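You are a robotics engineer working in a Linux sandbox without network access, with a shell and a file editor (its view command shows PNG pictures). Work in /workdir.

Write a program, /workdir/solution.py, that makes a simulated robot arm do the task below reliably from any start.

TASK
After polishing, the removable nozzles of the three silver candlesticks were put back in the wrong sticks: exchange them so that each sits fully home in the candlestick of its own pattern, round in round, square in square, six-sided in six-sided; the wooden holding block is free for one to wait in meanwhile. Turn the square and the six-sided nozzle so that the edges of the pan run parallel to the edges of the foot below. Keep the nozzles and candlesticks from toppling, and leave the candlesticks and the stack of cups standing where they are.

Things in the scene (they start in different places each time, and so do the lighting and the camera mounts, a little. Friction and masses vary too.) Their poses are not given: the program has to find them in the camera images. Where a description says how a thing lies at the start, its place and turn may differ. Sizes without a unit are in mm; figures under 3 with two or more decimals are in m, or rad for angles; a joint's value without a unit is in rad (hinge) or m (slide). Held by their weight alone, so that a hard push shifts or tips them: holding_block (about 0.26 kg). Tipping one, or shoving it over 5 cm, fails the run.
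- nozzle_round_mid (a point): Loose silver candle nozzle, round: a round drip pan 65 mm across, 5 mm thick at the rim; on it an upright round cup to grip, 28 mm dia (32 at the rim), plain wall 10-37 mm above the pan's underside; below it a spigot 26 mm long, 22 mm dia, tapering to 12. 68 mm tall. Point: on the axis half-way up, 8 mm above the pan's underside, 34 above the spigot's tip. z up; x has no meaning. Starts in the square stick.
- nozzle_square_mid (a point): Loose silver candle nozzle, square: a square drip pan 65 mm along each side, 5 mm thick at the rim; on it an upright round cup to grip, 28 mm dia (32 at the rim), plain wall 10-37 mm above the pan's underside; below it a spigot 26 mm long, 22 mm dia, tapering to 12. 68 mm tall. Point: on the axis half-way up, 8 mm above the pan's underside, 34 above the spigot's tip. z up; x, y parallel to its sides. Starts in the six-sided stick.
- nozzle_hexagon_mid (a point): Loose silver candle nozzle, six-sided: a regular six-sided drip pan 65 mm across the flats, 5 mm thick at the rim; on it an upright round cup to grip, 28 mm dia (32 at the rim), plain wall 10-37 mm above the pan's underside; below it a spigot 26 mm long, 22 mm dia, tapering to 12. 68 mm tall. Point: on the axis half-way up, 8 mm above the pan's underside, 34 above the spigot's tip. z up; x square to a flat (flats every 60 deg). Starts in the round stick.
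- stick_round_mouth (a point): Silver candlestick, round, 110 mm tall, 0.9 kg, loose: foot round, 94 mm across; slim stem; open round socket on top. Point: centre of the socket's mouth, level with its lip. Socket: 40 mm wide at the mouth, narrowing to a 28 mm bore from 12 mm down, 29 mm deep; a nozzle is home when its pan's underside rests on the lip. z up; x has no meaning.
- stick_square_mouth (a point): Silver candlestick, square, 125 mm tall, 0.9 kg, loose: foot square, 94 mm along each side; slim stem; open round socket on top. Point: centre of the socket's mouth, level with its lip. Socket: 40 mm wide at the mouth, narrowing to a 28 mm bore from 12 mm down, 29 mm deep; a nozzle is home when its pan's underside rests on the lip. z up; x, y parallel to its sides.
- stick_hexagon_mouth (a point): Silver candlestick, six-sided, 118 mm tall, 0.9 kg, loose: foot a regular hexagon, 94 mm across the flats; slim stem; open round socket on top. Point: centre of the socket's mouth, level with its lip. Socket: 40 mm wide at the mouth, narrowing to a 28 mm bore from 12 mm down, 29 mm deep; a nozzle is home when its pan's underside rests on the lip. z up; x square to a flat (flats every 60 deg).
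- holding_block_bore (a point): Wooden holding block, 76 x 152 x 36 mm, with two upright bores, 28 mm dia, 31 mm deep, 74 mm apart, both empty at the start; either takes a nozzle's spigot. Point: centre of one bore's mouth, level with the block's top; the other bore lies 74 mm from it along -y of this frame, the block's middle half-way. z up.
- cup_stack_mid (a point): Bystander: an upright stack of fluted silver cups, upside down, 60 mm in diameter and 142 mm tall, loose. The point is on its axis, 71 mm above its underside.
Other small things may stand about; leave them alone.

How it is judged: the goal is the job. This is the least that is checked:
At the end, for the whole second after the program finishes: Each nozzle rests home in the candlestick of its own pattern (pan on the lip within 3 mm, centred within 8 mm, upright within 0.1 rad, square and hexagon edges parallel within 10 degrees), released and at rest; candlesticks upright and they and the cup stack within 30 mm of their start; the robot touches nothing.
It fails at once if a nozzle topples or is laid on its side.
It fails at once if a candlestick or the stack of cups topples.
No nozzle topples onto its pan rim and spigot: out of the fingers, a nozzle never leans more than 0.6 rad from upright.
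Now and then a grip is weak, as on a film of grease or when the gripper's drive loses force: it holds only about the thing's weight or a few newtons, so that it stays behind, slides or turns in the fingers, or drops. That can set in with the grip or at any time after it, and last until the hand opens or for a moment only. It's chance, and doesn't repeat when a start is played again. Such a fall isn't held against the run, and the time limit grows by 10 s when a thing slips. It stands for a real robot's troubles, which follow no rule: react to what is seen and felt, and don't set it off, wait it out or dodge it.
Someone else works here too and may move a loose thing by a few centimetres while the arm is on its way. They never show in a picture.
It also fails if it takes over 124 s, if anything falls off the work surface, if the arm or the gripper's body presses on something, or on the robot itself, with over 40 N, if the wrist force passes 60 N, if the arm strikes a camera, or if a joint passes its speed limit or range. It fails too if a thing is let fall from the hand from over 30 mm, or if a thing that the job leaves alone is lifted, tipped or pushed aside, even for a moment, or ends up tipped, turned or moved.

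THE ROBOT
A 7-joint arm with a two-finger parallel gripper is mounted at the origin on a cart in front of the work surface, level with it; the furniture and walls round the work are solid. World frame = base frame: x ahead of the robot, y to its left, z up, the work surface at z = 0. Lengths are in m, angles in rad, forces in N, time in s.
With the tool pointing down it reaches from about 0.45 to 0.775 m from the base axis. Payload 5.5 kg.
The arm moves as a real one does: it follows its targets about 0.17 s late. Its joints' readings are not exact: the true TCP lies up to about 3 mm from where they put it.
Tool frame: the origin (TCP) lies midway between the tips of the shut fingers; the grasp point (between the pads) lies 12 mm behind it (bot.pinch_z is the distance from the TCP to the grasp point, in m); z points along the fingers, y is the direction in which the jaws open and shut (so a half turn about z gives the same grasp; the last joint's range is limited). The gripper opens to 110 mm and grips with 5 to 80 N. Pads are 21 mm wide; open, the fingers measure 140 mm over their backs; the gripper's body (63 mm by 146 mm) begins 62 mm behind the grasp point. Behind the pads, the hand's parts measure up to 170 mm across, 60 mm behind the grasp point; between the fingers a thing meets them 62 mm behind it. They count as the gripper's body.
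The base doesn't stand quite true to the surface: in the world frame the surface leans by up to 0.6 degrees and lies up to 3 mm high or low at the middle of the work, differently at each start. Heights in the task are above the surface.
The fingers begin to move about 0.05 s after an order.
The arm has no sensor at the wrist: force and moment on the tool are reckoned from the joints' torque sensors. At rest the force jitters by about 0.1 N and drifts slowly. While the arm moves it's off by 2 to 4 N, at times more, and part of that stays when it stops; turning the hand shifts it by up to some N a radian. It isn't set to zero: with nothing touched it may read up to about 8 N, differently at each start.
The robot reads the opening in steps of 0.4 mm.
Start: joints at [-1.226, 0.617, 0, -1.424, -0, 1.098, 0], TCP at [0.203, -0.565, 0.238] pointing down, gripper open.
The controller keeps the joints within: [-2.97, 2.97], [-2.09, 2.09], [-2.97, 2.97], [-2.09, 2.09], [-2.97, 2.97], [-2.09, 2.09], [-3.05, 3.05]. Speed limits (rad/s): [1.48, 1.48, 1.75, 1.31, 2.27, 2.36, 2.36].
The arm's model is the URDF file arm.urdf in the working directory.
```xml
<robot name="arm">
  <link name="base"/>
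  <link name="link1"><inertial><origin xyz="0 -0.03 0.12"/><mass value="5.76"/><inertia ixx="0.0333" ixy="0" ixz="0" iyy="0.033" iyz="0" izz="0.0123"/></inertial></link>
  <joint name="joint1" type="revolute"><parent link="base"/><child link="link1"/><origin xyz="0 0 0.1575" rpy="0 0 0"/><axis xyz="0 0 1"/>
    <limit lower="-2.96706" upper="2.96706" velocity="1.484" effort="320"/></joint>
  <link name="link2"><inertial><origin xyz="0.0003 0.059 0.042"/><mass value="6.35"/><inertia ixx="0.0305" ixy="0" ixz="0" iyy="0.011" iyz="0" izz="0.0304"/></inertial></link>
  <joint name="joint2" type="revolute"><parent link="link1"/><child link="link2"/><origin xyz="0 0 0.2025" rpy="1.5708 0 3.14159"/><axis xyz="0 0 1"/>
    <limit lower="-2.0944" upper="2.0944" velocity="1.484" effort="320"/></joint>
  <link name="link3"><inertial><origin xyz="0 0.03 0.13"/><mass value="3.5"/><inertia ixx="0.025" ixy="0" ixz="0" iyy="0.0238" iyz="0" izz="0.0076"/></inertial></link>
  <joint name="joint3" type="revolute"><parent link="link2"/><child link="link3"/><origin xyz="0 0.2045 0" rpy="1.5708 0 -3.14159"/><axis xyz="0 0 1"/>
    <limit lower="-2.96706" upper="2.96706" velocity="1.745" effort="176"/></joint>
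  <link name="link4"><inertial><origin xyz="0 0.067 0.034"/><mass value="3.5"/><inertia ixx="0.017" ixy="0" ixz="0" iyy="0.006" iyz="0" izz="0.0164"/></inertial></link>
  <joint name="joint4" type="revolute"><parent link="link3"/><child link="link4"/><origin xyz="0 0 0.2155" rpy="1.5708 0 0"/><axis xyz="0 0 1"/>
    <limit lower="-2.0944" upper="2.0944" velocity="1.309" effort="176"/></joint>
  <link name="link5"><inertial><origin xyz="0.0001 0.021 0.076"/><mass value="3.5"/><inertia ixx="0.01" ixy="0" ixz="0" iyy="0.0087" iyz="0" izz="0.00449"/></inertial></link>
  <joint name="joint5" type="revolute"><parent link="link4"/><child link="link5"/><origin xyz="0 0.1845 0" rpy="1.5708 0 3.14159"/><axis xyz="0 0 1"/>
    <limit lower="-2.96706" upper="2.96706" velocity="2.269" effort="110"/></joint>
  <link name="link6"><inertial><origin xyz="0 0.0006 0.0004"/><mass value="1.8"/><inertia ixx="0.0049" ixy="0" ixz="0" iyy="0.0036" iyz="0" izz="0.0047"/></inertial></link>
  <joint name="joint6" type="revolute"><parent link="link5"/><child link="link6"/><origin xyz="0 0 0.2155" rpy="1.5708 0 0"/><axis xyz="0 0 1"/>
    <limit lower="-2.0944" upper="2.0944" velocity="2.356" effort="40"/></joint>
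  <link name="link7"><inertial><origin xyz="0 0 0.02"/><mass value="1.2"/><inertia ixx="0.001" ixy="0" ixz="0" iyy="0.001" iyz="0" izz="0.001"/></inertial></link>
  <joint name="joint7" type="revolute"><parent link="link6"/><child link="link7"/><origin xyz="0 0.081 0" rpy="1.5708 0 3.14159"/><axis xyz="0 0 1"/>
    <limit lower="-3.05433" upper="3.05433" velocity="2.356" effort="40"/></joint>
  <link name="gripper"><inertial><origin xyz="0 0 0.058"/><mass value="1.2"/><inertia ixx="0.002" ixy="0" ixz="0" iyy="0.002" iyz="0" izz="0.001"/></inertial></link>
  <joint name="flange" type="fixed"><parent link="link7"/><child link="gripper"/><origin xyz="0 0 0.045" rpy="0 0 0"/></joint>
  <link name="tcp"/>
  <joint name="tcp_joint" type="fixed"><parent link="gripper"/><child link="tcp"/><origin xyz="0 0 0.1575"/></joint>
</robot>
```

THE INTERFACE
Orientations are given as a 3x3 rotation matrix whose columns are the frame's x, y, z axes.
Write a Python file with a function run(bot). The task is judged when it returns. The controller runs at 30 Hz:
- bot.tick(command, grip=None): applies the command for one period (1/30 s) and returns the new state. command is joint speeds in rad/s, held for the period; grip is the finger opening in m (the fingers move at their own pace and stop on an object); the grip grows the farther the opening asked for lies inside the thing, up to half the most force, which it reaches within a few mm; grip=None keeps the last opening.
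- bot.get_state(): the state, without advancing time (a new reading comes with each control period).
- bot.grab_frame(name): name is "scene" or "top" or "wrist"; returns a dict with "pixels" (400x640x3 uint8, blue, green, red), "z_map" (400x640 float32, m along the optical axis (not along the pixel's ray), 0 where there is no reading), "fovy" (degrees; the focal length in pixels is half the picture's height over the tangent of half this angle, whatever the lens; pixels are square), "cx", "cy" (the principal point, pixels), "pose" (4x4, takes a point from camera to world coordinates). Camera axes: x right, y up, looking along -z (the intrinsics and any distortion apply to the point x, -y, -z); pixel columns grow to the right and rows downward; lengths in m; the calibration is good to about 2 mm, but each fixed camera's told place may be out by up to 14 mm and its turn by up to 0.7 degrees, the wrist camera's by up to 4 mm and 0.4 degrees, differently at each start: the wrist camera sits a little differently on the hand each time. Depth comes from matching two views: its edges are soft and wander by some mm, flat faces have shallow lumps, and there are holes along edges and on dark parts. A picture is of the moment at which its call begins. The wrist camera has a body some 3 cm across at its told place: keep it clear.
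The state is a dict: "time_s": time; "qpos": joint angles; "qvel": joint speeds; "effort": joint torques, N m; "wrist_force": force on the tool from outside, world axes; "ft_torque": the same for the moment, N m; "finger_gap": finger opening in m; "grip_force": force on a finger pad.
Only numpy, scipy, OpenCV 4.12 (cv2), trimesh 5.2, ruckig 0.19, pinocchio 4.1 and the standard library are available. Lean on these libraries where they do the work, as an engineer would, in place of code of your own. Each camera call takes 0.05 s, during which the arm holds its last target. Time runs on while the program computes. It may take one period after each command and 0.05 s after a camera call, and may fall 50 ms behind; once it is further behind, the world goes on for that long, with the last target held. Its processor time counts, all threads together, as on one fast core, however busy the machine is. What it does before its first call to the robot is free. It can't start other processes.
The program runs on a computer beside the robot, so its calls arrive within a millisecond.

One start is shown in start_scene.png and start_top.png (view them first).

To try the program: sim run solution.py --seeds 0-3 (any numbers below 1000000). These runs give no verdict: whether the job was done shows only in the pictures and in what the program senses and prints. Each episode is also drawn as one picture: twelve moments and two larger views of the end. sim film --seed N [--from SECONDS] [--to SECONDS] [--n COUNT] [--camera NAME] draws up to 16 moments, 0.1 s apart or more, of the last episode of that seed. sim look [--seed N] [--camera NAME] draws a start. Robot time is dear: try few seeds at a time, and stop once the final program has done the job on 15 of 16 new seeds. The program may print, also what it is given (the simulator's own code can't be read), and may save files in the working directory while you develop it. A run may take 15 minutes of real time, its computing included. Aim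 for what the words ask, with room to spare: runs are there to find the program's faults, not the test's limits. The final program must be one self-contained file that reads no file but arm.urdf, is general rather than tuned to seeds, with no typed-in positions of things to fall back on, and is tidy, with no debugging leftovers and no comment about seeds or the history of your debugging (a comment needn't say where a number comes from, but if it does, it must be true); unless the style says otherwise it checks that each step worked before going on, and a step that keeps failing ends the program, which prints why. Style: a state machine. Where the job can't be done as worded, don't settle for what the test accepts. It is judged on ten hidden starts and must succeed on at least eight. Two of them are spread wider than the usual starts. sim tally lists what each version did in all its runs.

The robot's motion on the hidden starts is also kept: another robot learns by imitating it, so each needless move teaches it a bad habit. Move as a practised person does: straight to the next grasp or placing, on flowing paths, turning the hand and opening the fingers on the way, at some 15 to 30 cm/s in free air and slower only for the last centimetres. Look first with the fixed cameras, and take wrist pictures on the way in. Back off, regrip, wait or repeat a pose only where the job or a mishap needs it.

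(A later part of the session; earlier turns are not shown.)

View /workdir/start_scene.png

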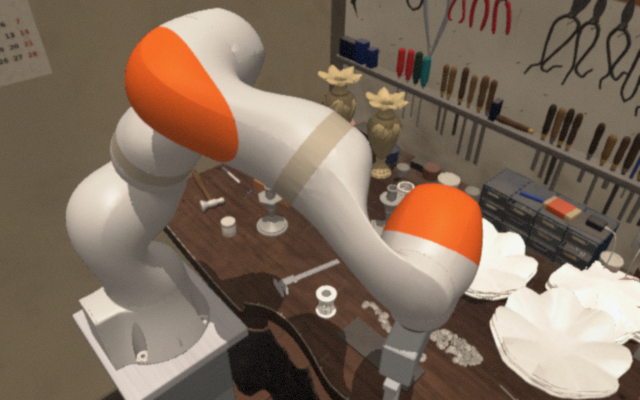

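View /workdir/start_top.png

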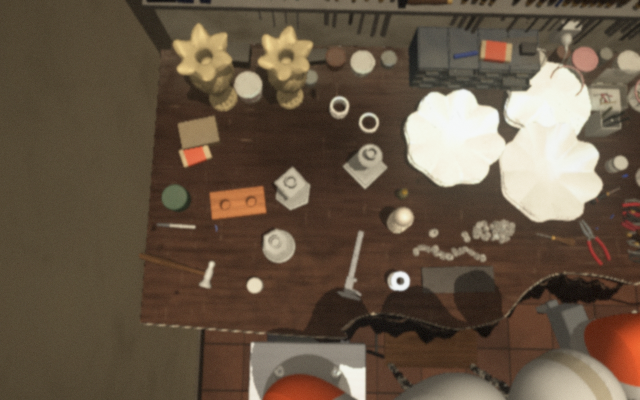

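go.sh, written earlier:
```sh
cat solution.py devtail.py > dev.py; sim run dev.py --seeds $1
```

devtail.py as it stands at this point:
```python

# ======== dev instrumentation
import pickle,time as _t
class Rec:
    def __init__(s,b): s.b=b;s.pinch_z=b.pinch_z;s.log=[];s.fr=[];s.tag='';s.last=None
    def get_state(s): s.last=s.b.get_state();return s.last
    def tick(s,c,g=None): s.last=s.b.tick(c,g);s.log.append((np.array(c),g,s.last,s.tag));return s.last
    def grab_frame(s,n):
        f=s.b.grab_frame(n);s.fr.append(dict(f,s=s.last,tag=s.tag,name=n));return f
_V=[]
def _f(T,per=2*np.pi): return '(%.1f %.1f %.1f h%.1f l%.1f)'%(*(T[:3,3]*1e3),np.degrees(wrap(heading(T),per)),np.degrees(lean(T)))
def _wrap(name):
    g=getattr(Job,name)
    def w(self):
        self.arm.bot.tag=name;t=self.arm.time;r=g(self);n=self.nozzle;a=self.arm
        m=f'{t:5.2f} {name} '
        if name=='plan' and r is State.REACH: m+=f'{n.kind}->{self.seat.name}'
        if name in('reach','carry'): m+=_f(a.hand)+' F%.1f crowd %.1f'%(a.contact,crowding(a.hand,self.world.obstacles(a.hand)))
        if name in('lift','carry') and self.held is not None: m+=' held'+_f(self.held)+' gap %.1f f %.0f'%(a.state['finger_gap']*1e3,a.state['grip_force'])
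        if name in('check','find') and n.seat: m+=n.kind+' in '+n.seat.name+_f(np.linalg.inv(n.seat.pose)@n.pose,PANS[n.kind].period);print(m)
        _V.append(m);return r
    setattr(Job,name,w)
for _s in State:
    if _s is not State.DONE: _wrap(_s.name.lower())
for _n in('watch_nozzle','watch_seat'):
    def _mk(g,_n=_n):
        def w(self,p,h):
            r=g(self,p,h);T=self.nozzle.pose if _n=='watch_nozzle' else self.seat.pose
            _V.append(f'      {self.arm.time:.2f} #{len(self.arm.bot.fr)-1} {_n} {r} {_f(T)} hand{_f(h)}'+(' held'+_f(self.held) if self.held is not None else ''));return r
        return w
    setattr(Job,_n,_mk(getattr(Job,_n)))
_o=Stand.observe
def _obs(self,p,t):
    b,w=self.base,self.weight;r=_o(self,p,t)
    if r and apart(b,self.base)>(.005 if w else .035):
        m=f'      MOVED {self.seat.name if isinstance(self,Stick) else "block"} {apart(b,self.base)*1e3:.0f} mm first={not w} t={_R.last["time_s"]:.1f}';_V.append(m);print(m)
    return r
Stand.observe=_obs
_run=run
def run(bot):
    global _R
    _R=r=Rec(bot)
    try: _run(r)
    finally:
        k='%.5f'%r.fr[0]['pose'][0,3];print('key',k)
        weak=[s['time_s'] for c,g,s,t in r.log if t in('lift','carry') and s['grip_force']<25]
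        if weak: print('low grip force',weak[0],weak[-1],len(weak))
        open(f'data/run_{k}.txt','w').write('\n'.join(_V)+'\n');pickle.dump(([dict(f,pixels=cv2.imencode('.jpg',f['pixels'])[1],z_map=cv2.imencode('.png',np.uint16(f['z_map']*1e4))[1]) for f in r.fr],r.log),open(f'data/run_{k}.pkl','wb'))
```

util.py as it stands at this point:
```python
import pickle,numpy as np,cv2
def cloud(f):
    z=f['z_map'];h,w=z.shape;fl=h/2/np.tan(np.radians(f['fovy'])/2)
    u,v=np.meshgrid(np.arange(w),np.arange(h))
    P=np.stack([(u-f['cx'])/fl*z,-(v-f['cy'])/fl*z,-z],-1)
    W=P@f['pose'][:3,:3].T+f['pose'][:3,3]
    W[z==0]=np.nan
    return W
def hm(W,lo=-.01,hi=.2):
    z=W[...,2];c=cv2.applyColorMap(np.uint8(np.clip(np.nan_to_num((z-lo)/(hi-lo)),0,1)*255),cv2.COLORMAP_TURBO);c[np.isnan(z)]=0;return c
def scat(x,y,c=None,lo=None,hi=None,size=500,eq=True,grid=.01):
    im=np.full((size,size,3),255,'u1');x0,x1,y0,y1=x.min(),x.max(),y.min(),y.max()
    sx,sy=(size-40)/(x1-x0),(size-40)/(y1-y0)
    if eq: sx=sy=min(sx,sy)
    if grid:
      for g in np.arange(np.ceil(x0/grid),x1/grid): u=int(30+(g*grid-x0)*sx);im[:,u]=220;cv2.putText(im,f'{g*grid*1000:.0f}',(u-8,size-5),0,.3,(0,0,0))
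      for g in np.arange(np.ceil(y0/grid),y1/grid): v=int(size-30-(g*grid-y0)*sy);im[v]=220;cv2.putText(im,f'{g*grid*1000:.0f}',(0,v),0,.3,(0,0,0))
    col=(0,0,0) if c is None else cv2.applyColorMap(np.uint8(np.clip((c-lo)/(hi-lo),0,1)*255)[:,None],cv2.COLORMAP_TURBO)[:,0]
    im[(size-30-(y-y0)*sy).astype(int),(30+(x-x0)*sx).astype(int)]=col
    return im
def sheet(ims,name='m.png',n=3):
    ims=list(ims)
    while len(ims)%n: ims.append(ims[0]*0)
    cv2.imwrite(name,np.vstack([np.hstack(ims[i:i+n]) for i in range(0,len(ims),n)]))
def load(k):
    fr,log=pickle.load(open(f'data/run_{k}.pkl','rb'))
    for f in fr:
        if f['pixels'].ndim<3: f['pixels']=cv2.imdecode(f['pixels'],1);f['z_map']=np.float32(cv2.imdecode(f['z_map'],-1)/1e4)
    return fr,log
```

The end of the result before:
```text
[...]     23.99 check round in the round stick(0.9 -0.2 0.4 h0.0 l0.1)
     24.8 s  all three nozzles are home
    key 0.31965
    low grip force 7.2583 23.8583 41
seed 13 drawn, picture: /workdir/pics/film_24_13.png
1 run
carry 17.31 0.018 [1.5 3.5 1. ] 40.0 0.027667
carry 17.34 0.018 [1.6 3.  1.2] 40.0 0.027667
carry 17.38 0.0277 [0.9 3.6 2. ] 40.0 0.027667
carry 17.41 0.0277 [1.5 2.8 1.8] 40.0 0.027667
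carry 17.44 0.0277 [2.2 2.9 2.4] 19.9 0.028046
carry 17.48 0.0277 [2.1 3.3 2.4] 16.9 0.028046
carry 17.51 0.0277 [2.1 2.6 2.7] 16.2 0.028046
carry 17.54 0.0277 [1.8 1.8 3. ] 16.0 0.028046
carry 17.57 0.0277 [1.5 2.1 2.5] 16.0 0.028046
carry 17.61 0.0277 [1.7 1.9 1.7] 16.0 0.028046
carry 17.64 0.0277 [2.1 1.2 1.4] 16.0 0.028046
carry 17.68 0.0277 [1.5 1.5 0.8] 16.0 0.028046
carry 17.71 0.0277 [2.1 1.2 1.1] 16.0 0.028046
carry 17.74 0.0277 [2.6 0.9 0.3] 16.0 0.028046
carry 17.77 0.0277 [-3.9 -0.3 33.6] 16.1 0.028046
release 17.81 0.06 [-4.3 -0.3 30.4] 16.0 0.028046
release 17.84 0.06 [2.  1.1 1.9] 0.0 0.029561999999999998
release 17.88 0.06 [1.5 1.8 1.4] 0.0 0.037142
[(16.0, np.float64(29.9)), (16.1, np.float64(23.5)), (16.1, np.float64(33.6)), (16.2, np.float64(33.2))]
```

```bash
cd /workdir; awk 'length>100{print FILENAME": "FNR}' solution.py; sed -n '1,60p;375,1200p' solution.py | head -c 29000
```

```bash
cd /workdir; sed -n '/^    def judge/,$p' solution.py
```

```text
solution.py: 1082
"""Exchange three candlestick nozzles so that each sits home in its own stick.

The top camera gives a rough layout.  Wrist pictures taken on the way in refine it and
show how the nozzle sits in the fingers.  A state machine (class Job) makes the moves.
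Lengths are in m, angles in rad, forces in N, times in s.
"""
import itertools
from collections import Counter, deque
from dataclasses import dataclass
from enum import Enum, auto
from functools import partial

import cv2
import numpy as np
import pinocchio as pin
from ruckig import InputParameter, Ruckig, Synchronization, Trajectory

cv2.setNumThreads(1)

# Things.  A nozzle's frame lies on its axis, level with the pan's underside.
SIDES = {"round": 0, "square": 4, "hexagon": 6}
STICK_HEIGHT = {"round": 0.110, "square": 0.125, "hexagon": 0.118}
STARTS_IN = {"round": "square", "square": "hexagon", "hexagon": "round"}
PAN_WIDTH, PAN_FLOOR, PAN_RIM = 0.065, 0.0023, 0.005
CUP_DIAMETER, CUP_TOP, SPIGOT = 0.028, 0.042, 0.026
FOOT_WIDTH, FOOT_EDGE = 0.094, 0.005
BLOCK_SIZE, BLOCK_HEIGHT = (0.076, 0.152), 0.036
BORES, BORE_RADIUS = ((0.0, -0.037), (0.0, 0.037)), 0.014
TALLEST = max(STICK_HEIGHT.values()) + CUP_TOP

# Hand.  Its frame is the tool frame turned over about x, so that z points up.
FLIP = np.diag([1.0, -1.0, -1.0, 1.0])
FINGER_HALF_WIDTH = 0.0105
GRIP_HEIGHT = 0.011             # fingertips above the pan's underside: pads on the plain wall
OPEN, LIGHT, SHUT = 0.060, CUP_DIAMETER - 0.0003, 0.018     # finger openings
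HAND_BOXES = (                  # centre x, half length x, half width y, height of the underside
    (0.0, 0.011, 0.046, 0.0),       # fingers
    (0.0, 0.032, 0.085, 0.072),     # body
    (-0.06, 0.032, 0.028, 0.118),   # camera
    (0.0, 0.070, 0.070, 0.190))     # wrist

# Motion.
PERIOD, PICTURE_TIME = 1 / 30, 0.05
REACH = (0.45, 0.775)
FAST, SLOW, TURN_SPEED = 0.27, 0.075, 1.6
LOOK_DISTANCE, LOOK_INTERVAL, LOOKOUT_HEIGHT = 0.14, 0.4, 0.26
GATE_MARGIN = 0.015             # room above a seat or cup in which a slow descent can still stop
TOUCH_FORCE, BUMP_FORCE = 9.0, 22.0
MAX_SETBACKS = 4

# Grid pitches for finding and for fitting outlines.
COARSE, FINE = 0.003, 0.001
SEARCH_RADIUS = 0.085


class Abort(Exception):
    """The job cannot go on."""


# ---------------------------------------------------------------- geometry
    return lay_on(picture.table, max(matches, key=lambda match: match[1])[0], 0.0)


# ---------------------------------------------------------------- what is where

class Stand:
    """A candlestick or the block: a thing with seats for nozzles, tracked by its outline."""

    def __init__(self, base, outline, level, band):
        self.base, self.outline, self.level, self.band = base, outline, level, band
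        self.weight = 0.0       # firmness of the wrist fixes behind the pose; 0 if it is in doubt

    def observe(self, picture, taken):
        """Update the pose from a wrist picture; returns whether the thing was seen."""
        frame = lay_on(picture.table, self.base, self.level)
        if self.absent(picture, frame):
            self.weight = 0.0
        fix = fit_outline(picture, self.outline, frame, self.band) if self.weight else None
        if fix is None:
            match, score = search_outline(picture, self.outline, frame, self.band,
                                          SEARCH_RADIUS, taken, swivel=np.pi / 4)
            fix = fit_outline(picture, self.outline, match, self.band) if score > 0.13 else None
            if fix is None or not self.confirmed(picture, fix.pose):
                return False
        base = lay_on(picture.table, fix.pose, 0.0)
        turn = wrap(heading(base) - heading(self.base), self.outline.period)
        if apart(base, self.base) > 0.006 or abs(turn) > 0.08:
            self.weight = 0.0
        self.weight += fix.firmness
        turned = heading(self.base) + turn * fix.firmness / self.weight
        self.base = base @ planar(turn=turned - heading(base))
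        return True

    def absent(self, picture, frame):
        """Whether the picture looks through where the thing would be."""
        points = grid(self.outline.radius, COARSE)
        inside = self.outline.distance(points)[0] < -2 * COARSE
        return picture.section(frame, points, self.band)[1][inside].sum() > 10

    def confirmed(self, picture, frame):
        """Whether the rest of the thing stands where a match of its outline puts it."""
        return not self.absent(picture, frame)

    def shift(self, offset):
        self.base = planar(*offset[:2]) @ self.base


class Stick(Stand):
    def __init__(self, kind, base):
        super().__init__(base, FEET[kind], FOOT_EDGE, (-0.002, 0.022))
        self.seat = Seat(self, planar(z=STICK_HEIGHT[kind]), f"the {kind} stick")

    def confirmed(self, picture, frame):
        rise = picture.surface(frame, grid(0.012, COARSE))[..., 2]
        return np.mean(rise > 0.014) > 0.8 and super().confirmed(picture, frame)

    def locate(self, picture, kind, seat, taken):
        """Pose of a nozzle in the seat, or None.  Its pan may hide the foot, so it is sought."""
        level = lay_on(picture.table, seat.pose, seat.offset[2, 3] + PAN_FLOOR)
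        match, _ = search_outline(picture, PANS[kind], level, (-0.006, 0.007), SEARCH_RADIUS, taken)
        return locate_nozzle(picture, kind, match @ planar(z=-PAN_FLOOR))


class Block(Stand):
    def __init__(self, base):
        super().__init__(base, BLOCK, BLOCK_HEIGHT, (-0.004, 0.004))
        self.seats = [Seat(self, planar(*bore, z=BLOCK_HEIGHT), "the block") for bore in BORES]

    def locate(self, picture, kind, seat, taken):
        """Pose of a nozzle in the seat, or None.  The block's top lies just under its pan."""
        return locate_nozzle(picture, kind, seat.pose, sink=PAN_FLOOR / 2)


@dataclass(eq=False)
class Seat:
    """A socket or bore; its pose is that of a nozzle resting in it."""
    stand: Stand
    offset: np.ndarray
    name: str

    @property
    def pose(self):
        return self.stand.base @ self.offset


@dataclass(eq=False)
class Nozzle:
    kind: str
    home: Seat
    seat: Seat
    pose: np.ndarray
    done: bool = False

    def fault_in(self, seat):
        """What keeps the nozzle from sitting properly in the seat; None if nothing does."""
        local = np.linalg.inv(seat.pose) @ self.pose
        if radii(local[:3, 3]) > 0.007 or abs(local[2, 3]) > 0.0025 or lean(local) > 0.07:
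            return "is not fully down"
        pan = PANS[self.kind]
        if seat is self.home and pan.sides and abs(wrap(heading(local), pan.period)) > 0.1:
            return "is not parallel to the foot"
        return None


class World:
    """The sticks, the block, the nozzles, and points on whatever else stands tall."""

    def __init__(self, picture, sticks, block):
        self.sticks = {kind: Stick(kind, base) for kind, base in sticks.items()}
        self.block = Block(block)
        self.stands = [*self.sticks.values(), self.block]
        self.seats = [stick.seat for stick in self.sticks.values()] + self.block.seats
        self.nozzles = [Nozzle(kind, self.sticks[kind].seat, self.sticks[start].seat,
                               self.sticks[start].seat.pose) for kind, start in STARTS_IN.items()]
        self.registered = False
        self.clutter = np.zeros((0, 3))
        self.add_clutter(transform(np.linalg.inv(picture.table), picture.cloud(3, True)))

    def occupant(self, seat):
        return next((nozzle for nozzle in self.nozzles if nozzle.seat is seat), None)

    def sticks_besides(self, stand):
        return [stick.base for stick in self.sticks.values() if stick is not stand]

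    def observe(self, stand, picture):
        """Track a stand; the first one seen shows the top camera's error for the others."""
        rough, first = stand.base, not self.registered
        seen = stand.observe(picture, self.sticks_besides(stand))
        if seen and first:
            self.registered = True
            for other in self.stands:
                if other is not stand:
                    other.shift(stand.base[:3, 3] - rough[:3, 3])
        return seen

    def locate(self, nozzle, seat, picture):
        return seat.stand.locate(picture, nozzle.kind, seat, self.sticks_besides(seat.stand))

    def off_the_seats(self, points):
        """The points that belong neither to a stick nor to a nozzle in the block."""
        return points[np.all([radii(points - seat.pose[:3, 3])
                              > (0.03 if seat.stand is self.block else 0.07)
                              for seat in self.seats], axis=0)]

    def add_clutter(self, points):
        points = points[(points[:, 2] > 0.05) & (points[:, 2] < 0.45) & within_reach(points, 0.18)]
        points = np.vstack([self.clutter, self.off_the_seats(points)])
        self.clutter = points[np.unique(np.round(points / 0.012) @ (1, 1e3, 1e6), True)[1]]

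    def obstacles(self, target):
        """Points on the tall things around a pose, but for a stick right under it."""
        angles = np.linspace(0, 2 * np.pi, 16, endpoint=False)
        ring = np.c_[np.cos(angles), np.sin(angles), np.zeros(16)]
        points = [self.off_the_seats(self.clutter)]
        for stick in self.sticks.values():
            if apart(stick.base, target) > 0.04:
                top, nozzle = stick.seat.pose[:3, 3], self.occupant(stick.seat)
                points.append(top + ring * 0.023)
                if nozzle:
                    points.append(top + ring * PANS[nozzle.kind].radius + (0, 0, PAN_RIM))
                    points.append(top + ring * 0.016 + (0, 0, CUP_TOP))
        points = np.vstack(points)
        return points[radii(points - target[:3, 3]) < 0.16]


def crowding(hand, obstacles):
    """Cost of a hand pose that comes near obstacles: 0 with room to spare, 10 a part touching."""
    x, y, z = transform(np.linalg.inv(hand), obstacles).T
    room, cost = 0.035, 0.0
    for centre, half_x, half_y, underside in HAND_BOXES:
        beside = np.hypot(np.maximum(np.abs(x - centre) - half_x, 0),
                          np.maximum(np.abs(y) - half_y, 0))
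        gap = np.maximum(beside, 2 * (underside - z)).min(initial=room)
        cost += 10 * (1 - gap / room) ** 2
    return cost


# ---------------------------------------------------------------- motion

class Profile:
    """Jerk-limited motion of some coordinates towards a target that may change on the way."""

    def __init__(self, position, acceleration, jerk):
        count = len(position)
        self.generator, self.trajectory = Ruckig(count), Trajectory(count)
        self.input = InputParameter(count)
        self.input.synchronization = Synchronization.Phase
        self.input.max_acceleration, self.input.max_jerk = acceleration, jerk
        self.reset(position)

    def reset(self, position):
        self.position, self.order, self.clock, self.remaining = np.array(position), None, 0.0, 0.0
        self.input.current_position = position
        self.input.current_velocity = self.input.current_acceleration = [0.0] * len(position)

    def aim(self, target, speed, end_speed=0.0):
        order = (*target, *speed, end_speed)
        if order != self.order:
            self.input.target_position, self.input.max_velocity = target, speed
            self.input.target_velocity = [end_speed] * len(target)
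            self.generator.calculate(self.input, self.trajectory)
            self.order, self.clock, self.remaining = order, 0.0, self.trajectory.duration

    def advance(self, duration):
        if self.order is not None:
            self.clock += duration
            self.remaining = max(0.0, self.trajectory.duration - self.clock)
            (self.input.current_position, self.input.current_velocity,
             self.input.current_acceleration) = self.trajectory.at_time(self.clock)
            self.position = np.array(self.input.current_position)

    def position_in(self, duration):
        if self.order is None:
            return self.position
        return self.trajectory.at_time(self.clock + duration)[0]


class Arm:
    """Drives the hand with two overlapping profiles, one for its height and one for the rest.

    The latter's coordinates are radius, azimuth, heading and the two components of the tilt.
    """

    def __init__(self, bot, model):
        self.bot, self.model, self.data = bot, model, model.createData()
        self.tcp_id = model.getFrameId("tcp")
        self.state = bot.get_state()
        self.joints = np.array(self.state["qpos"])
        self.opening = None
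        self.mount = np.zeros(3)
        self.pace = 1.0
        self.usual_force = np.array(self.state["wrist_force"])
        self.height = Profile([self.hand[2, 3]], [0.9], [6.0])
        self.across = Profile(self.coordinates(self.hand), [0.7, 1.2, 4.0, 2.0, 2.0],
                              [4.0, 7.0, 20.0, 10.0, 10.0])

    @property
    def time(self):
        return self.state["time_s"]

    @property
    def hand(self):
        """Where the hand is now."""
        return self.tcp(self.state["qpos"]) @ FLIP

    @property
    def level(self):
        """The height the hand is being led to just now; it follows a little late."""
        return self.height.position[0]

    @property
    def contact(self):
        """The force on the hand beyond the sensor's slowly changing offset."""
        return np.linalg.norm(self.state["wrist_force"] - self.usual_force)

    @property
    def holding(self):
        return abs(self.state["finger_gap"] - CUP_DIAMETER) < 0.007

    def tcp(self, joints):
        pin.framesForwardKinematics(self.model, self.data, np.asarray(joints))
        return self.data.oMf[self.tcp_id].homogeneous

    @staticmethod
    def coordinates(hand):
        """The heading is unwrapped about the middle of the last joint's range."""
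        azimuth = np.arctan2(hand[1, 3], hand[0, 3])
        turn = azimuth + np.pi + wrap(heading(hand) - azimuth - np.pi)
        return np.r_[radii(hand[:3, 3]), azimuth, turn, tilt_vector(hand[:3, 2])[:2]]

    def turn_beside(self, goal):
        """The heading the hand would have at a pose's azimuth if the wrist were left alone."""
        return self.across.position[2] + self.coordinates(goal)[1] - self.across.position[1]

    def steer(self, hand):
        """Head for a pose's place and orientation; the height is set apart."""
        target = self.coordinates(hand)
        radius = max(target[0], self.across.position[0])
        way = np.abs(target - self.across.position)[:2] * (1.0, radius)
        share = np.maximum(way / max(np.linalg.norm(way), 1e-6), 0.3)
        self.across.aim(target, [FAST * share[0], FAST * share[1] / radius, TURN_SPEED, 0.7, 0.7])

    def climb(self, height, speed=FAST, end_speed=0.0):
        self.height.aim([height], [speed], end_speed)

    def halt(self):
        """Stop where the hand really is."""
        self.height.reset([self.hand[2, 3]])
        self.across.reset(self.coordinates(self.hand))

    def solve(self):
        """Joint angles for the profiles' pose; joint 3 stays put, which keeps the elbow up.

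        With a joint at its stop, the hand keeps its place and gives up a little of its tilt.
        """
        radius, azimuth, turn, *tilt = self.across.position
        goal = pose((radius * np.cos(azimuth), radius * np.sin(azimuth), self.level),
                    pin.exp3(np.array([*tilt, 0.0]))) @ planar(turn=turn) @ FLIP
        limits = self.model.upperPositionLimit - 0.025
        weights = np.array([1.0, 1.0, 1.0, 0.05, 0.05, 0.05])
        joints, free = self.joints.copy(), np.arange(7) != 2
        for _ in range(4):
            now = self.tcp(joints)
            error = np.r_[goal[:3, 3] - now[:3, 3], pin.log3(goal[:3, :3] @ now[:3, :3].T)]
            jacobian = pin.computeFrameJacobian(self.model, self.data, joints, self.tcp_id,
                                                pin.LOCAL_WORLD_ALIGNED)[:, free] * weights[:, None]
            joints[free] += np.linalg.solve(jacobian.T @ jacobian + 5e-5 * np.eye(free.sum()),
                                            jacobian.T @ (error * weights))
            free &= np.abs(joints) <= limits
            joints = np.clip(joints, -limits, limits)
        return joints

    def tick(self, lead=0.0):
        """One control period; the profiles' clock slows down when a joint nears its top speed."""
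        for profile in (self.height, self.across):
            profile.advance(self.pace * (PERIOD + lead))
        speeds = (self.solve() - self.joints) / PERIOD
        load = np.max(np.abs(speeds) / self.model.velocityLimit)
        steady = load * PERIOD / (PERIOD + lead)
        self.pace = float(np.clip(self.pace * (1 + 0.3 * (0.7 - steady)), 0.3, 1.0))
        speeds /= max(1.0, load / 0.9)
        self.joints += speeds * PERIOD
        self.state = self.bot.tick(speeds, self.opening)
        self.usual_force += 0.02 * (self.state["wrist_force"] - self.usual_force)

    def look(self):
        """Take a wrist picture in passing; returns it with the hand's pose at that moment.

        The targets stand still during the call, so the periods around it make up the time.
        """
        self.tick(PICTURE_TIME / 2)
        hand = self.hand
        frame = self.bot.grab_frame("wrist")
        self.tick(PICTURE_TIME / 2)
        return Picture(frame, -(hand @ FLIP)[:3, :3] @ self.mount), hand

    def set_fingers(self, opening, finished):
        """Order an opening and wait, for a second at most, until finished(gap, force) holds."""
        self.opening, deadline = opening, self.time + 1.0
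        while not finished(self.state["finger_gap"], self.state["grip_force"]):
            if self.time > deadline:
                return False
            self.tick()
        return True


# ---------------------------------------------------------------- the state machine

class State(Enum):
    SURVEY = auto()
    PLAN = auto()
    REACH = auto()
    GRIP = auto()
    LIFT = auto()
    CARRY = auto()
    RELEASE = auto()
    CHECK = auto()
    FIND = auto()
    WITHDRAW = auto()
    DONE = auto()


class Outcome(Enum):
    ARRIVED = "arrived"
    UNSEEN = "the target was not in sight"
    BLOCKED = "the hand met something on the way"
    DROPPED = "it slipped out of the fingers"


class Job:
    """Each state is the method of the same name: it does one step, checks it, names the next."""

    def __init__(self, arm):
        self.arm = arm
        self.world = None
        self.nozzle = None      # the nozzle being moved
        self.seat = None        # where it is going
        self.held = None        # its pose in the hand's frame, while it is in the fingers
        self.chores = deque()   # picture work that can wait, done one piece a period
        self.setbacks = Counter()

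    def run(self):
        state = State.SURVEY
        while state is not State.DONE:
            state = getattr(self, state.name.lower())()

    def setback(self, step, reason):
        subject = f"{step} the {self.nozzle.kind} nozzle" if self.nozzle else step
        print(f"{self.arm.time:5.1f} s  {subject}: {reason}")
        self.setbacks[subject] += 1
        if self.setbacks[subject] >= MAX_SETBACKS:
            raise Abort(f"{subject} keeps failing: {reason}")

    # ---- states

    def survey(self):
        arm = self.arm
        top, wrist = arm.bot.grab_frame("top"), arm.bot.grab_frame("wrist")
        arm.mount = mount_offset(Picture(wrist), arm.hand @ FLIP)
        picture = Picture(top)
        sticks, block = survey_sticks(picture), survey_block(picture)
        if sticks is None or block is None:
            self.setback("surveying", "the three sticks and the block are not all to be seen")
            return State.SURVEY
        self.world = World(picture, sticks, block)
        return State.PLAN

    def plan(self):
        """Take a nozzle home if its stick is free; otherwise park one in the block."""
        waiting = [nozzle for nozzle in self.world.nozzles if not nozzle.done]
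        if not waiting:
            return State.WITHDRAW
        ready = [nozzle for nozzle in waiting if self.world.occupant(nozzle.home) in (None, nozzle)]
        if ready:
            self.nozzle = min(ready, key=lambda nozzle: apart(nozzle.pose, self.arm.hand))
            self.seat = self.nozzle.home
        else:
            self.nozzle, self.seat = min(itertools.product(waiting, self.free_bores()),
                                         key=lambda choice: self.parking_cost(*choice))
        return State.REACH

    def reach(self):
        nozzle = self.nozzle
        self.arm.opening = OPEN
        self.follow_seat(nozzle)
        outcome = self.approach(nozzle.seat.stand, self.grasp_poses, self.watch_nozzle,
                                CUP_TOP - GRIP_HEIGHT)
        if outcome is Outcome.ARRIVED:
            return State.GRIP
        self.setback("reaching for", outcome.value)
        if outcome is Outcome.UNSEEN:
            return State.FIND
        self.back_off()
        return State.REACH

    def grip(self):
        arm = self.arm
        arm.set_fingers(SHUT, lambda gap, force: (gap < CUP_DIAMETER + 0.002 and force > 0.5)
                        or gap < SHUT + 0.002)
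        if not arm.holding:
            self.setback("gripping", "the fingers did not close on the cup")
            self.let_go()
            return State.FIND
        turn = heading(np.linalg.inv(arm.hand) @ self.nozzle.pose)
        self.held = planar(turn=turn, z=-GRIP_HEIGHT)
        return State.LIFT

    def lift(self):
        """Start upwards; the fingers close further if the nozzle stays behind."""
        arm, start = self.arm, self.arm.level
        arm.climb(self.cruise_height())
        while arm.level < start + SPIGOT / 2:
            self.tick()
        self.nozzle.seat = None
        return State.CARRY if arm.holding else self.lost()

    def carry(self):
        if self.seat is not self.nozzle.home:
            self.seat = min(self.free_bores(), key=lambda bore: self.bore_cost(bore)
                            + apart(bore.pose, self.seat.pose))
        outcome = self.approach(self.seat.stand, self.place_poses, self.watch_seat, SPIGOT)
        if outcome is Outcome.ARRIVED:
            return State.RELEASE
        if outcome is Outcome.DROPPED:
            return self.lost()
        self.setback("carrying", outcome.value)
        if outcome is Outcome.UNSEEN:
            self.look_over(self.seat.pose)
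        else:
            self.back_off()
        return State.CARRY

    def release(self):
        self.nozzle.pose, self.nozzle.seat = self.arm.hand @ self.held, self.seat
        while not self.let_go():
            self.setback("releasing", "the fingers did not open")
        return State.CHECK

    def check(self):
        """Start upwards and see in passing how the nozzle sits."""
        arm, start = self.arm, self.arm.level
        arm.climb(self.cruise_height())
        for rise in (0.001, 0.03):
            while arm.level < start + rise:
                self.tick()
            if self.watch_nozzle(*arm.look()):
                return self.judge(self.nozzle)
        return State.FIND

    def find(self):
        """Look in the seats for a nozzle that is not where it was thought to be."""
        nozzle = self.nozzle
        picture = self.look_over(nozzle.pose)
        for seat in sorted(self.world.seats, key=lambda seat: apart(seat.pose, nozzle.pose)):
            if self.world.occupant(seat) in (None, nozzle):
                found = self.world.locate(nozzle, seat, picture)
                if found is not None and apart(found, seat.pose) < 0.02:
                    nozzle.pose, nozzle.seat = found, seat
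                    return self.judge(nozzle)
        self.setback("finding", "it stands in none of the sticks or bores")
        return State.FIND

    def withdraw(self):
        arm = self.arm
        arm.climb(self.cruise_height())
        while arm.hand[2, 3] < self.cruise_height() - 0.003:
            self.tick()
        print(f"{arm.time:5.1f} s  all three nozzles are home")
        return State.DONE

    # ---- choices

    def lost(self):
        self.setback("carrying", Outcome.DROPPED.value)
        self.nozzle.pose, self.held = self.arm.hand @ self.held, None
        self.arm.opening = OPEN
        return State.FIND

    def judge(self, nozzle):
        if nozzle.seat is nozzle.home:
            fault = nozzle.fault_in(nozzle.home)
            nozzle.done = fault is None
            if fault:
                self.setback("seating", f"it {fault}")
        return State.PLAN

    def free_bores(self):
        bores = [bore for bore in self.world.block.seats if self.world.occupant(bore) is None]
        if not bores:
            raise Abort("no bore of the block is free")
        return bores

    def bore_cost(self, bore):
        """Price, as a length of path, of a bore that is hemmed in or near the end of the reach."""
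        hand = bore.pose @ planar(z=GRIP_HEIGHT)
        obstacles, radius = self.world.obstacles(hand), radii(hand[:3, 3])
        crowded = min(crowding(hand @ planar(turn=turn), obstacles)
                      for turn in np.linspace(0, 2 * np.pi, 12, endpoint=False))
        return 0.1 * crowded + 20 * max(0.0, REACH[0] - radius, radius - REACH[1])

    def parking_cost(self, first, bore):
        """Length of the whole job's path when it begins by parking this nozzle in this bore."""
        stops, free = [self.arm.hand, first.seat.pose, bore.pose], first.seat
        for _ in SIDES:
            nozzle = next(nozzle for nozzle in self.world.nozzles if nozzle.home is free)
            if nozzle is first:
                break
            stops += [nozzle.seat.pose, free.pose]
            free = nozzle.seat
        stops += [bore.pose, first.home.pose]
        return sum(apart(a, b) for a, b in itertools.pairwise(stops)) + self.bore_cost(bore)

    def cruise_height(self):
        if self.held is None:
            return TALLEST + 0.035
        return TALLEST + SPIGOT + GRIP_HEIGHT + 0.022

    @staticmethod
    def any_turn(frame, tail, turn):
        """Hand poses frame * turn * tail all round the frame's axis, one with the given heading."""
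        first = turn - heading(frame @ tail)
        return [frame @ planar(turn=first + step) @ tail
                for step in np.linspace(0, 2 * np.pi, 24, endpoint=False)]

    def grasp_poses(self, turn):
        return self.any_turn(levelled(self.nozzle.pose), planar(z=GRIP_HEIGHT), turn)

    def place_poses(self, turn):
        seat = levelled(self.seat.pose) @ planar(z=0.0007)
        tail, pan = np.linalg.inv(levelled(self.held)), PANS[self.nozzle.kind]
        if self.seat is self.nozzle.home and pan.sides:
            return [seat @ planar(turn=side * pan.period) @ tail for side in range(pan.sides)]
        return self.any_turn(seat, tail, turn)

    def choose(self, poses, turn):
        """The hand pose that needs least turning and keeps clear of things and the wrist's stop."""
        hands = poses(turn)
        obstacles = self.world.obstacles(hands[0])

        def cost(hand):
            _, azimuth, goal, *_ = self.arm.coordinates(hand)
            wound = max(0.0, abs(goal - azimuth - np.pi) - 2.6)
            return abs(goal - turn) + crowding(hand, obstacles) + 100 * wound ** 2

        return min(hands, key=cost)

    # ---- looking

    @staticmethod
    def follow_seat(nozzle):
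        """A nozzle goes along when the thing it sits in is moved."""
        if apart(nozzle.pose, nozzle.seat.pose) > 0.01:
            nozzle.pose = nozzle.seat.pose

    def watch_nozzle(self, picture, hand):
        nozzle, seat = self.nozzle, self.nozzle.seat
        self.world.observe(seat.stand, picture)
        self.note_surroundings(picture, hand, seat.stand)
        found = self.world.locate(nozzle, seat, picture)
        if found is None:
            self.follow_seat(nozzle)
            return False
        if not seat.stand.weight:
            seat.stand.shift(found[:3, 3] - seat.pose[:3, 3])
        nozzle.pose = found
        return True

    def watch_held(self, picture, hand):
        """Measure the nozzle in the fingers, where it may have slid, turned or swung."""
        pads = planar(z=self.arm.bot.pinch_z)
        swings = [pads @ pose(rotation=pin.exp3(np.array([0.0, angle, 0.0]))) @ np.linalg.inv(pads)
                  for angle in (0.25, -0.25, 0.5, -0.5)]
        for slip in (np.eye(4), planar(z=-0.014), *swings):
            found = locate_nozzle(picture, self.nozzle.kind, hand @ slip @ self.held)
            if found is not None:
                self.held = np.linalg.inv(hand) @ found
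                return True
        return False

    def watch_seat(self, picture, hand):
        in_hand = self.watch_held(picture, hand)
        self.note_surroundings(picture, hand, self.seat.stand)
        return self.world.observe(self.seat.stand, picture) and in_hand

    def note_surroundings(self, pictur
```

```text
    def judge(self, nozzle):
        if nozzle.seat is nozzle.home:
            fault = nozzle.fault_in(nozzle.home)
            nozzle.done = fault is None
            if fault:
                self.setback("seating", f"it {fault}")
        return State.PLAN

    def free_bores(self):
        bores = [bore for bore in self.world.block.seats if self.world.occupant(bore) is None]
        if not bores:
            raise Abort("no bore of the block is free")
        return bores

    def bore_cost(self, bore):
        """Price, as a length of path, of a bore that is hemmed in or near the end of the reach."""
        hand = bore.pose @ planar(z=GRIP_HEIGHT)
        obstacles, radius = self.world.obstacles(hand), radii(hand[:3, 3])
        crowded = min(crowding(hand @ planar(turn=turn), obstacles)
                      for turn in np.linspace(0, 2 * np.pi, 12, endpoint=False))
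        return 0.1 * crowded + 20 * max(0.0, REACH[0] - radius, radius - REACH[1])

    def parking_cost(self, first, bore):
        """Length of the whole job's path when it begins by parking this nozzle in this bore."""
        stops, free = [self.arm.hand, first.seat.pose, bore.pose], first.seat
        for _ in SIDES:
            nozzle = next(nozzle for nozzle in self.world.nozzles if nozzle.home is free)
            if nozzle is first:
                break
            stops += [nozzle.seat.pose, free.pose]
            free = nozzle.seat
        stops += [bore.pose, first.home.pose]
        return sum(apart(a, b) for a, b in itertools.pairwise(stops)) + self.bore_cost(bore)

    def cruise_height(self):
        if self.held is None:
            return TALLEST + 0.035
        return TALLEST + SPIGOT + GRIP_HEIGHT + 0.022

    @staticmethod
    def any_turn(frame, tail, turn):
        """Hand poses frame * turn * tail all round the frame's axis, one with the given heading."""
        first = turn - heading(frame @ tail)
        return [frame @ planar(turn=first + step) @ tail
                for step in np.linspace(0, 2 * np.pi, 24, endpoint=False)]

    def grasp_poses(self, turn):
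        return self.any_turn(levelled(self.nozzle.pose), planar(z=GRIP_HEIGHT), turn)

    def place_poses(self, turn):
        seat = levelled(self.seat.pose) @ planar(z=0.0007)
        tail, pan = np.linalg.inv(levelled(self.held)), PANS[self.nozzle.kind]
        if self.seat is self.nozzle.home and pan.sides:
            return [seat @ planar(turn=side * pan.period) @ tail for side in range(pan.sides)]
        return self.any_turn(seat, tail, turn)

    def choose(self, poses, turn):
        """The hand pose that needs least turning and keeps clear of things and the wrist's stop."""
        hands = poses(turn)
        obstacles = self.world.obstacles(hands[0])

        def cost(hand):
            _, azimuth, goal, *_ = self.arm.coordinates(hand)
            wound = max(0.0, abs(goal - azimuth - np.pi) - 2.6)
            return abs(goal - turn) + crowding(hand, obstacles) + 100 * wound ** 2

        return min(hands, key=cost)

    # ---- looking

    @staticmethod
    def follow_seat(nozzle):
        """A nozzle goes along when the thing it sits in is moved."""
        if apart(nozzle.pose, nozzle.seat.pose) > 0.01:
            nozzle.pose = nozzle.seat.pose

    def watch_nozzle(self, picture, hand):
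        nozzle, seat = self.nozzle, self.nozzle.seat
        self.world.observe(seat.stand, picture)
        self.note_surroundings(picture, hand, seat.stand)
        found = self.world.locate(nozzle, seat, picture)
        if found is None:
            self.follow_seat(nozzle)
            return False
        if not seat.stand.weight:
            seat.stand.shift(found[:3, 3] - seat.pose[:3, 3])
        nozzle.pose = found
        return True

    def watch_held(self, picture, hand):
        """Measure the nozzle in the fingers, where it may have slid, turned or swung."""
        pads = planar(z=self.arm.bot.pinch_z)
        swings = [pads @ pose(rotation=pin.exp3(np.array([0.0, angle, 0.0]))) @ np.linalg.inv(pads)
                  for angle in (0.25, -0.25, 0.5, -0.5)]
        for slip in (np.eye(4), planar(z=-0.014), *swings):
            found = locate_nozzle(picture, self.nozzle.kind, hand @ slip @ self.held)
            if found is not None:
                self.held = np.linalg.inv(hand) @ found
                return True
        return False

    def watch_seat(self, picture, hand):
        in_hand = self.watch_held(picture, hand)
        self.note_surroundings(picture, hand, self.seat.stand)
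        return self.world.observe(self.seat.stand, picture) and in_hand

    def note_surroundings(self, picture, hand, skipped):
        def note_clutter():
            points = picture.cloud(8, True)
            self.world.add_clutter(points[radii(points - hand[:3, 3]) > 0.095])

        self.chores = deque(partial(self.world.observe, stand, picture)
                            for stand in self.world.stands if stand is not skipped)
        self.chores.append(note_clutter)

    # ---- moving

    def tick(self):
        self.arm.tick()
        if self.chores:
            self.chores.popleft()()

    def let_go(self):
        self.held = None
        return self.arm.set_fingers(OPEN, lambda gap, force: gap > OPEN - 0.015)

    def finish_move(self):
        while self.arm.height.remaining > 0 or self.arm.across.remaining > 0:
            self.tick()

    def back_off(self):
        self.arm.climb(min(self.arm.level + 0.04, LOOKOUT_HEIGHT))
        self.finish_move()

    def look_over(self, spot):
        """Bring the camera above a spot, where nothing in the hand hides it, and take stock."""
        arm = self.arm
        arm.climb(LOOKOUT_HEIGHT)
        while arm.level < self.cruise_height() - 0.025:
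            self.tick()
        hand = planar(spot[0, 3], spot[1, 3], heading(arm.hand)) @ planar(x=0.04)
        hand[:2, 3] *= np.clip(radii(hand[:3, 3]), *REACH) / radii(hand[:3, 3])
        arm.steer(hand)
        self.finish_move()
        picture, _ = arm.look()
        for stand in self.world.stands:
            self.world.observe(stand, picture)
        return picture

    def approach(self, stand, poses, watch, depth):
        """Up, over and down to the best of some hand poses at a stand, in one flowing move.

        poses(heading) lists the poses, and watch(picture, hand) renews what they rest on.
        The last stretch, of the given depth, is entered only when lined up on a fresh sighting.
        """
        arm = self.arm
        goal = self.choose(poses, arm.across.position[2])
        goal = self.choose(poses, arm.turn_beside(goal))
        cruise = max(self.cruise_height(), arm.level)
        gate = looked = seen = -np.inf
        under_way = coming_down = False
        misses = 0
        while True:
            if self.held is not None and not arm.holding:
                return Outcome.DROPPED
            if arm.contact > BUMP_FORCE:
                arm.halt()
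                return Outcome.BLOCKED
            distance = apart(goal, arm.hand)
            if abs(goal[2, 3] + depth + GATE_MARGIN - gate) > 0.004:
                gate = goal[2, 3] + depth + GATE_MARGIN
            soon_clear = arm.height.position_in(0.25)[0] > self.cruise_height() - 0.025
            if not under_way and (soon_clear or distance < 0.012):
                under_way = True
                arm.steer(goal)

            urgent = seen < looked or (coming_down and arm.level < gate + 0.012)
            due = arm.time > looked + (LOOK_INTERVAL / 2 if urgent else LOOK_INTERVAL)
            in_view = coming_down or (distance < LOOK_DISTANCE and arm.level > cruise - 0.02)
            if under_way and in_view and due:
                looked = arm.time
                if watch(*arm.look()):
                    seen, misses = looked, 0
                else:
                    seen = seen if stand.weight else -np.inf
                    misses += distance < 0.01
                if misses > 3:
                    return Outcome.UNSEEN
                previous, goal = goal, self.choose(poses, arm.coordinates(goal)[2])
                if apart(previous, goal) > 0.015 or abs(wrap(heading(goal) - heading(previous))) > 0.2:
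                    coming_down = False
                arm.steer(goal)
                continue

            sighted = arm.time < seen + 2.5 * LOOK_INTERVAL
            trusted = sighted or (stand.weight > 0 and not misses)
            nearly_there = arm.across.remaining < min(0.7, 0.35 + (cruise - gate) / FAST)
            coming_down = under_way and trusted and (coming_down or nearly_there)
            if not coming_down:
                arm.climb(cruise)
            elif arm.level > gate:
                arm.climb(gate, end_speed=-SLOW)
            elif sighted and self.lined_up(goal):
                return self.descend(goal)
            else:
                arm.climb(gate - 0.7 * GATE_MARGIN)
            self.tick()

    def lined_up(self, goal):
        error = np.abs(self.arm.coordinates(goal) - self.arm.across.position)
        return np.all(error < (0.003, 0.005, 0.06, 0.03, 0.03))

    def descend(self, goal):
        """The last stretch, slowly, feeling for contact.

        A held nozzle is gripped lightly here, so that it gives way if it meets its seat early.
        """
        arm, carrying = self.arm, self.held is not None
        arm.climb(goal[2, 3], 1.05 * SLOW)      # just above the speed the hand arrives with
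        deadline = arm.time + 3.0
        while arm.time < deadline:
            short = arm.hand[2, 3] - goal[2, 3]
            if carrying and not arm.holding:
                return Outcome.DROPPED
            if carrying and short < SPIGOT + GATE_MARGIN / 2:
                arm.opening = LIGHT
            if arm.contact > TOUCH_FORCE:
                arm.halt()
                if short < 0.005:
                    return Outcome.ARRIVED
                break
            if short < 0.001 and apart(goal, arm.hand) < 0.001:
                return Outcome.ARRIVED
            self.tick()
        if carrying:
            arm.opening = SHUT
        return Outcome.BLOCKED


def run(bot):
    try:
        Job(Arm(bot, MODEL)).run()
    except Abort as reason:
        print(f"Stopped: {reason}")


MODEL = pin.buildModelFromUrdf("arm.urdf")
```

```bash
cd /workdir; python - <<'E'
s=open('solution.py').read()
def rep(a,b):
    global s
    assert s.count(a)==1,(a,s.count(a));s=s.replace(a,b)
def between(a,b,new):
    global s
    i=s.index(a);j=s.index(b,i);s=s[:i]+new+s[j:]
between('    def fault_in','class World','''    def errors(self):
        """How far it is from home: sideways, in height, in lean and in turn."""
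        local, pan = np.linalg.inv(self.home.pose) @ self.pose, PANS[self.kind]
        turn = wrap(heading(local), pan.period) if pan.sides else 0.0
        return np.abs([radii(local[:3, 3]), local[2, 3], lean(local), turn])


''')
rep('''    # ---- choices

    def lost(self):''','''    # ---- outcomes

    def lost(self):''')
between('    def judge(self','    def free_bores','''    def judge(self, nozzle):
        """A nozzle that sits badly in its own stick is left among those still to be moved."""
        if nozzle.seat is nozzle.home:
            sideways, height, leaning, turn = errors = nozzle.errors()
            nozzle.done = bool(np.all(errors < HOME_TOLERANCES))
            verdict = (f"off by {1000 * sideways:.1f} mm sideways, {1000 * height:.1f} mm in "
                       f"height, {np.degrees(leaning):.1f} deg in lean, "
                       f"{np.degrees(turn):.1f} deg in turn")
            if nozzle.done:
                self.say(f"the {nozzle.kind} nozzle is home, {verdict}")
            else:
                self.setback("seating", verdict)
        return State.PLAN

    # ---- choices

''')
rep('''    def setback(self, step, reason):
''','''    def say(self, text):
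        print(f"{self.arm.time:5.1f} s  {text}")

    def setback(self, step, reason):
''')
rep('''print(f"{self.arm.time:5.1f} s  {subject}: {reason}")''','''self.say(f"{subject}: {reason}")''')
rep('''print(f"{arm.time:5.1f} s  all three nozzles are home")''','''self.say("all three nozzles are home")''')
rep("MAX_SETBACKS = 4\n","""
# Checks.
HOME_TOLERANCES = (0.006, 0.0022, 0.06, 0.09)       # sideways, height, lean, turn
MOVE_TIMEOUT, MAX_SETBACKS = 10.0, 4
""")
rep('''        misses = 0
        while True:
''','''        misses, deadline = 0, arm.time + MOVE_TIMEOUT
        while misses < 4 and arm.time < deadline:
''')
rep('''                if misses > 3:
                    return Outcome.UNSEEN
''','')
rep('''                if apart(previous, goal) > 0.015 or abs(wrap(heading(goal) - heading(previous))) > 0.2:
''','''                swing = abs(wrap(heading(goal) - heading(previous)))
                if apart(previous, goal) > 0.015 or swing > 0.2:
''')
rep('''                arm.climb(gate - 0.7 * GATE_MARGIN)
            self.tick()
''','''                arm.climb(gate - 0.7 * GATE_MARGIN)
            self.tick()
        return Outcome.UNSEEN
''')
rep('''        The last stretch, of the given depth, is entered only when lined up on a fresh sighting.
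''','''        The last stretch, of the given depth, lies below a gate that the hand passes only when
        lined up on a fresh sighting.
''')
rep('''            distance = apart(goal, arm.hand)
            if abs(goal''','''
            # The gate ignores measuring noise, and the sideways move begins during the climb.
            distance = apart(goal, arm.hand)
            if abs(goal''')
rep('''            urgent = seen <''','''            # Pictures come at intervals, sooner after a miss and just above the gate.
            urgent = seen <''')
rep('''            sighted = arm.time <''','''            # The descent begins while the sideways move is ending.
            sighted = arm.time <''')
rep('''

MODEL = pin.buildModelFromUrdf("arm.urdf")
''','')
rep('''def run(bot):
    try:
        Job(Arm(bot, MODEL)).run()''','''def run(bot):
    model = pin.buildModelFromUrdf("arm.urdf")
    try:
        Job(Arm(bot, model)).run()''')
rep('''        self.seat = Seat(self, planar(z=STICK_HEIGHT[kind]), f"the {kind} stick")''','''        self.seat = Seat(self, planar(z=STICK_HEIGHT[kind]))''')
rep(''', z=BLOCK_HEIGHT), "the block") for''',''', z=BLOCK_HEIGHT)) for''')
rep("    offset: np.ndarray\n    name: str\n","    offset: np.ndarray\n")
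open('solution.py','w').write(s.rstrip()+'\n')
d=open('devtail.py').read()
d=d.replace("import pickle,time as _t","import pickle\nSeat.name=property(lambda s:{0:'round',4:'square',6:'hex'}[s.stand.outline.sides] if isinstance(s.stand,Stick) else 'block')")
d=d.replace(";print(m)\n        _V","\n        _V").replace("if t in('lift','carry') and s['grip_force']<25]","if t in('lift','carry') and g==SHUT and s['grip_force']<35]").replace("weak[-1],len(weak))","weak[-1],len(weak),min(s['grip_force'] for c,g,s,t in r.log if s['time_s'] in weak))").replace("else .035","else .015")
open('devtail.py','w').write(d)
E
echo "import pinocchio as pin; MODEL=pin.buildModelFromUrdf('arm.urdf')" >> util.py
awk 'length>100{print FNR}' solution.py; sh go.sh 20-27 | grep -v drawn
```

```text
seed 20: ran (25.83 s, 0.33 s of it while the program computed)
  peaks (forces smoothed over 0.04 s; joint_speed as a share of its limit): {'wrist_N': 4.91, 'joint_speed': 0.69}
  printed:
     13.1 s  the round nozzle is home, off by 0.4 mm sideways, 0.6 mm in height, 0.1 deg in lean, 0.0 deg in turn
     18.3 s  the square nozzle is home, off by 0.5 mm sideways, 0.7 mm in height, 0.1 deg in lean, 0.1 deg in turn
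     23.8 s  the hexagon nozzle is home, off by 0.3 mm sideways, 0.7 mm in height, 0.1 deg in lean, 0.6 deg in turn
     24.4 s  all three nozzles are home
    key 0.30944
seed 21: ran (27.12 s, 0.25 s of it while the program computed)
  peaks (forces smoothed over 0.04 s; joint_speed as a share of its limit): {'wrist_N': 3.28, 'joint_speed': 0.65}
  printed:
          MOVED hex 19 mm first=True t=3.2
     12.9 s  the hexagon nozzle is home, off by 0.2 mm sideways, 0.6 mm in height, 0.1 deg in lean, 0.4 deg in turn
     18.8 s  the round nozzle is home, off by 0.3 mm sideways, 0.6 mm in height, 0.2 deg in lean, 0.0 deg in turn
     25.1 s  the square nozzle is home, off by 0.3 mm sideways, 0.6 mm in height, 0.1 deg in lean, 0.1 deg in turn
     25.7 s  all three nozzles are home
    key 0.32303
seed 22: ran (25.67 s, 0.31 s of it while the program computed)
  peaks (forces smoothed over 0.04 s; joint_speed as a share of its limit): {'wrist_N': 3.62, 'joint_speed': 0.61}
  printed:
     12.7 s  the hexagon nozzle is home, off by 0.3 mm sideways, 0.0 mm in height, 0.2 deg in lean, 1.2 deg in turn
     17.8 s  the round nozzle is home, off by 0.2 mm sideways, 0.0 mm in height, 0.2 deg in lean, 0.0 deg in turn
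     23.6 s  the square nozzle is home, off by 0.9 mm sideways, 0.1 mm in height, 0.1 deg in lean, 0.1 deg in turn
     24.2 s  all three nozzles are home
    key 0.31424
seed 23: ran (27.57 s, 0.36 s of it while the program computed)
  peaks (forces smoothed over 0.04 s; joint_speed as a share of its limit): {'wrist_N': 4.22, 'joint_speed': 0.73}
  printed:
          MOVED block 5 mm first=False t=13.2
     14.7 s  the square nozzle is home, off by 0.3 mm sideways, 0.1 mm in height, 0.2 deg in lean, 0.7 deg in turn
          MOVED block 6 mm first=False t=18.8
     19.8 s  the hexagon nozzle is home, off by 0.8 mm sideways, 0.1 mm in height, 0.0 deg in lean, 0.4 deg in turn
     25.5 s  the round nozzle is home, off by 0.6 mm sideways, 0.2 mm in height, 0.0 deg in lean, 0.0 deg in turn
     26.1 s  all three nozzles are home
    key 0.28845
seed 24: ran (25.67 s, 0.25 s of it while the program computed)
  peaks (forces smoothed over 0.04 s; joint_speed as a share of its limit): {'wrist_N': 3.52, 'joint_speed': 0.67}
  printed:
          MOVED round 24 mm first=True t=2.9
     13.6 s  the round nozzle is home, off by 0.4 mm sideways, 0.7 mm in height, 0.2 deg in lean, 0.0 deg in turn
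     18.6 s  the square nozzle is home, off by 0.4 mm sideways, 0.7 mm in height, 0.1 deg in lean, 0.1 deg in turn
     23.6 s  the hexagon nozzle is home, off by 0.3 mm sideways, 0.7 mm in height, 0.1 deg in lean, 0.6 deg in turn
     24.2 s  all three nozzles are home
    key 0.29727
seed 25: ran (26.5 s, 0.3 s of it while the program computed)
  peaks (forces smoothed over 0.04 s; joint_speed as a share of its limit): {'wrist_N': 3.07, 'joint_speed': 0.67}
  printed:
     13.7 s  the square nozzle is home, off by 0.4 mm sideways, 0.1 mm in height, 0.1 deg in lean, 0.4 deg in turn
     18.8 s  the hexagon nozzle is home, off by 0.7 mm sideways, 0.2 mm in height, 0.1 deg in lean, 0.3 deg in turn
     24.4 s  the round nozzle is home, off by 0.8 mm sideways, 0.2 mm in height, 0.1 deg in lean, 0.0 deg in turn
     25.1 s  all three nozzles are home
    key 0.30170
seed 26: ran (27.07 s, 0.23 s of it while the program computed)
  peaks (forces smoothed over 0.04 s; joint_speed as a share of its limit): {'wrist_N': 4.07, 'joint_speed': 0.65}
  printed:
          MOVED hex 18 mm first=True t=2.7
     13.4 s  the hexagon nozzle is home, off by 0.9 mm sideways, 0.5 mm in height, 0.0 deg in lean, 0.4 deg in turn
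     18.9 s  the round nozzle is home, off by 0.9 mm sideways, 0.5 mm in height, 0.2 deg in lean, 0.0 deg in turn
     25.0 s  the square nozzle is home, off by 1.0 mm sideways, 0.6 mm in height, 0.1 deg in lean, 0.1 deg in turn
     25.6 s  all three nozzles are home
    key 0.28527
seed 27: ran (25.7 s, 0.3 s of it while the program computed)
  peaks (forces smoothed over 0.04 s; joint_speed as a share of its limit): {'wrist_N': 3.17, 'joint_speed': 0.66}
  printed:
     13.2 s  the hexagon nozzle is home, off by 0.4 mm sideways, 0.7 mm in height, 0.2 deg in lean, 0.7 deg in turn
     18.2 s  the round nozzle is home, off by 0.6 mm sideways, 0.7 mm in height, 0.1 deg in lean, 0.0 deg in turn
     23.7 s  the square nozzle is home, off by 0.5 mm sideways, 0.7 mm in height, 0.0 deg in lean, 0.6 deg in turn
     24.2 s  all three nozzles are home
    key 0.29373
8 run
```

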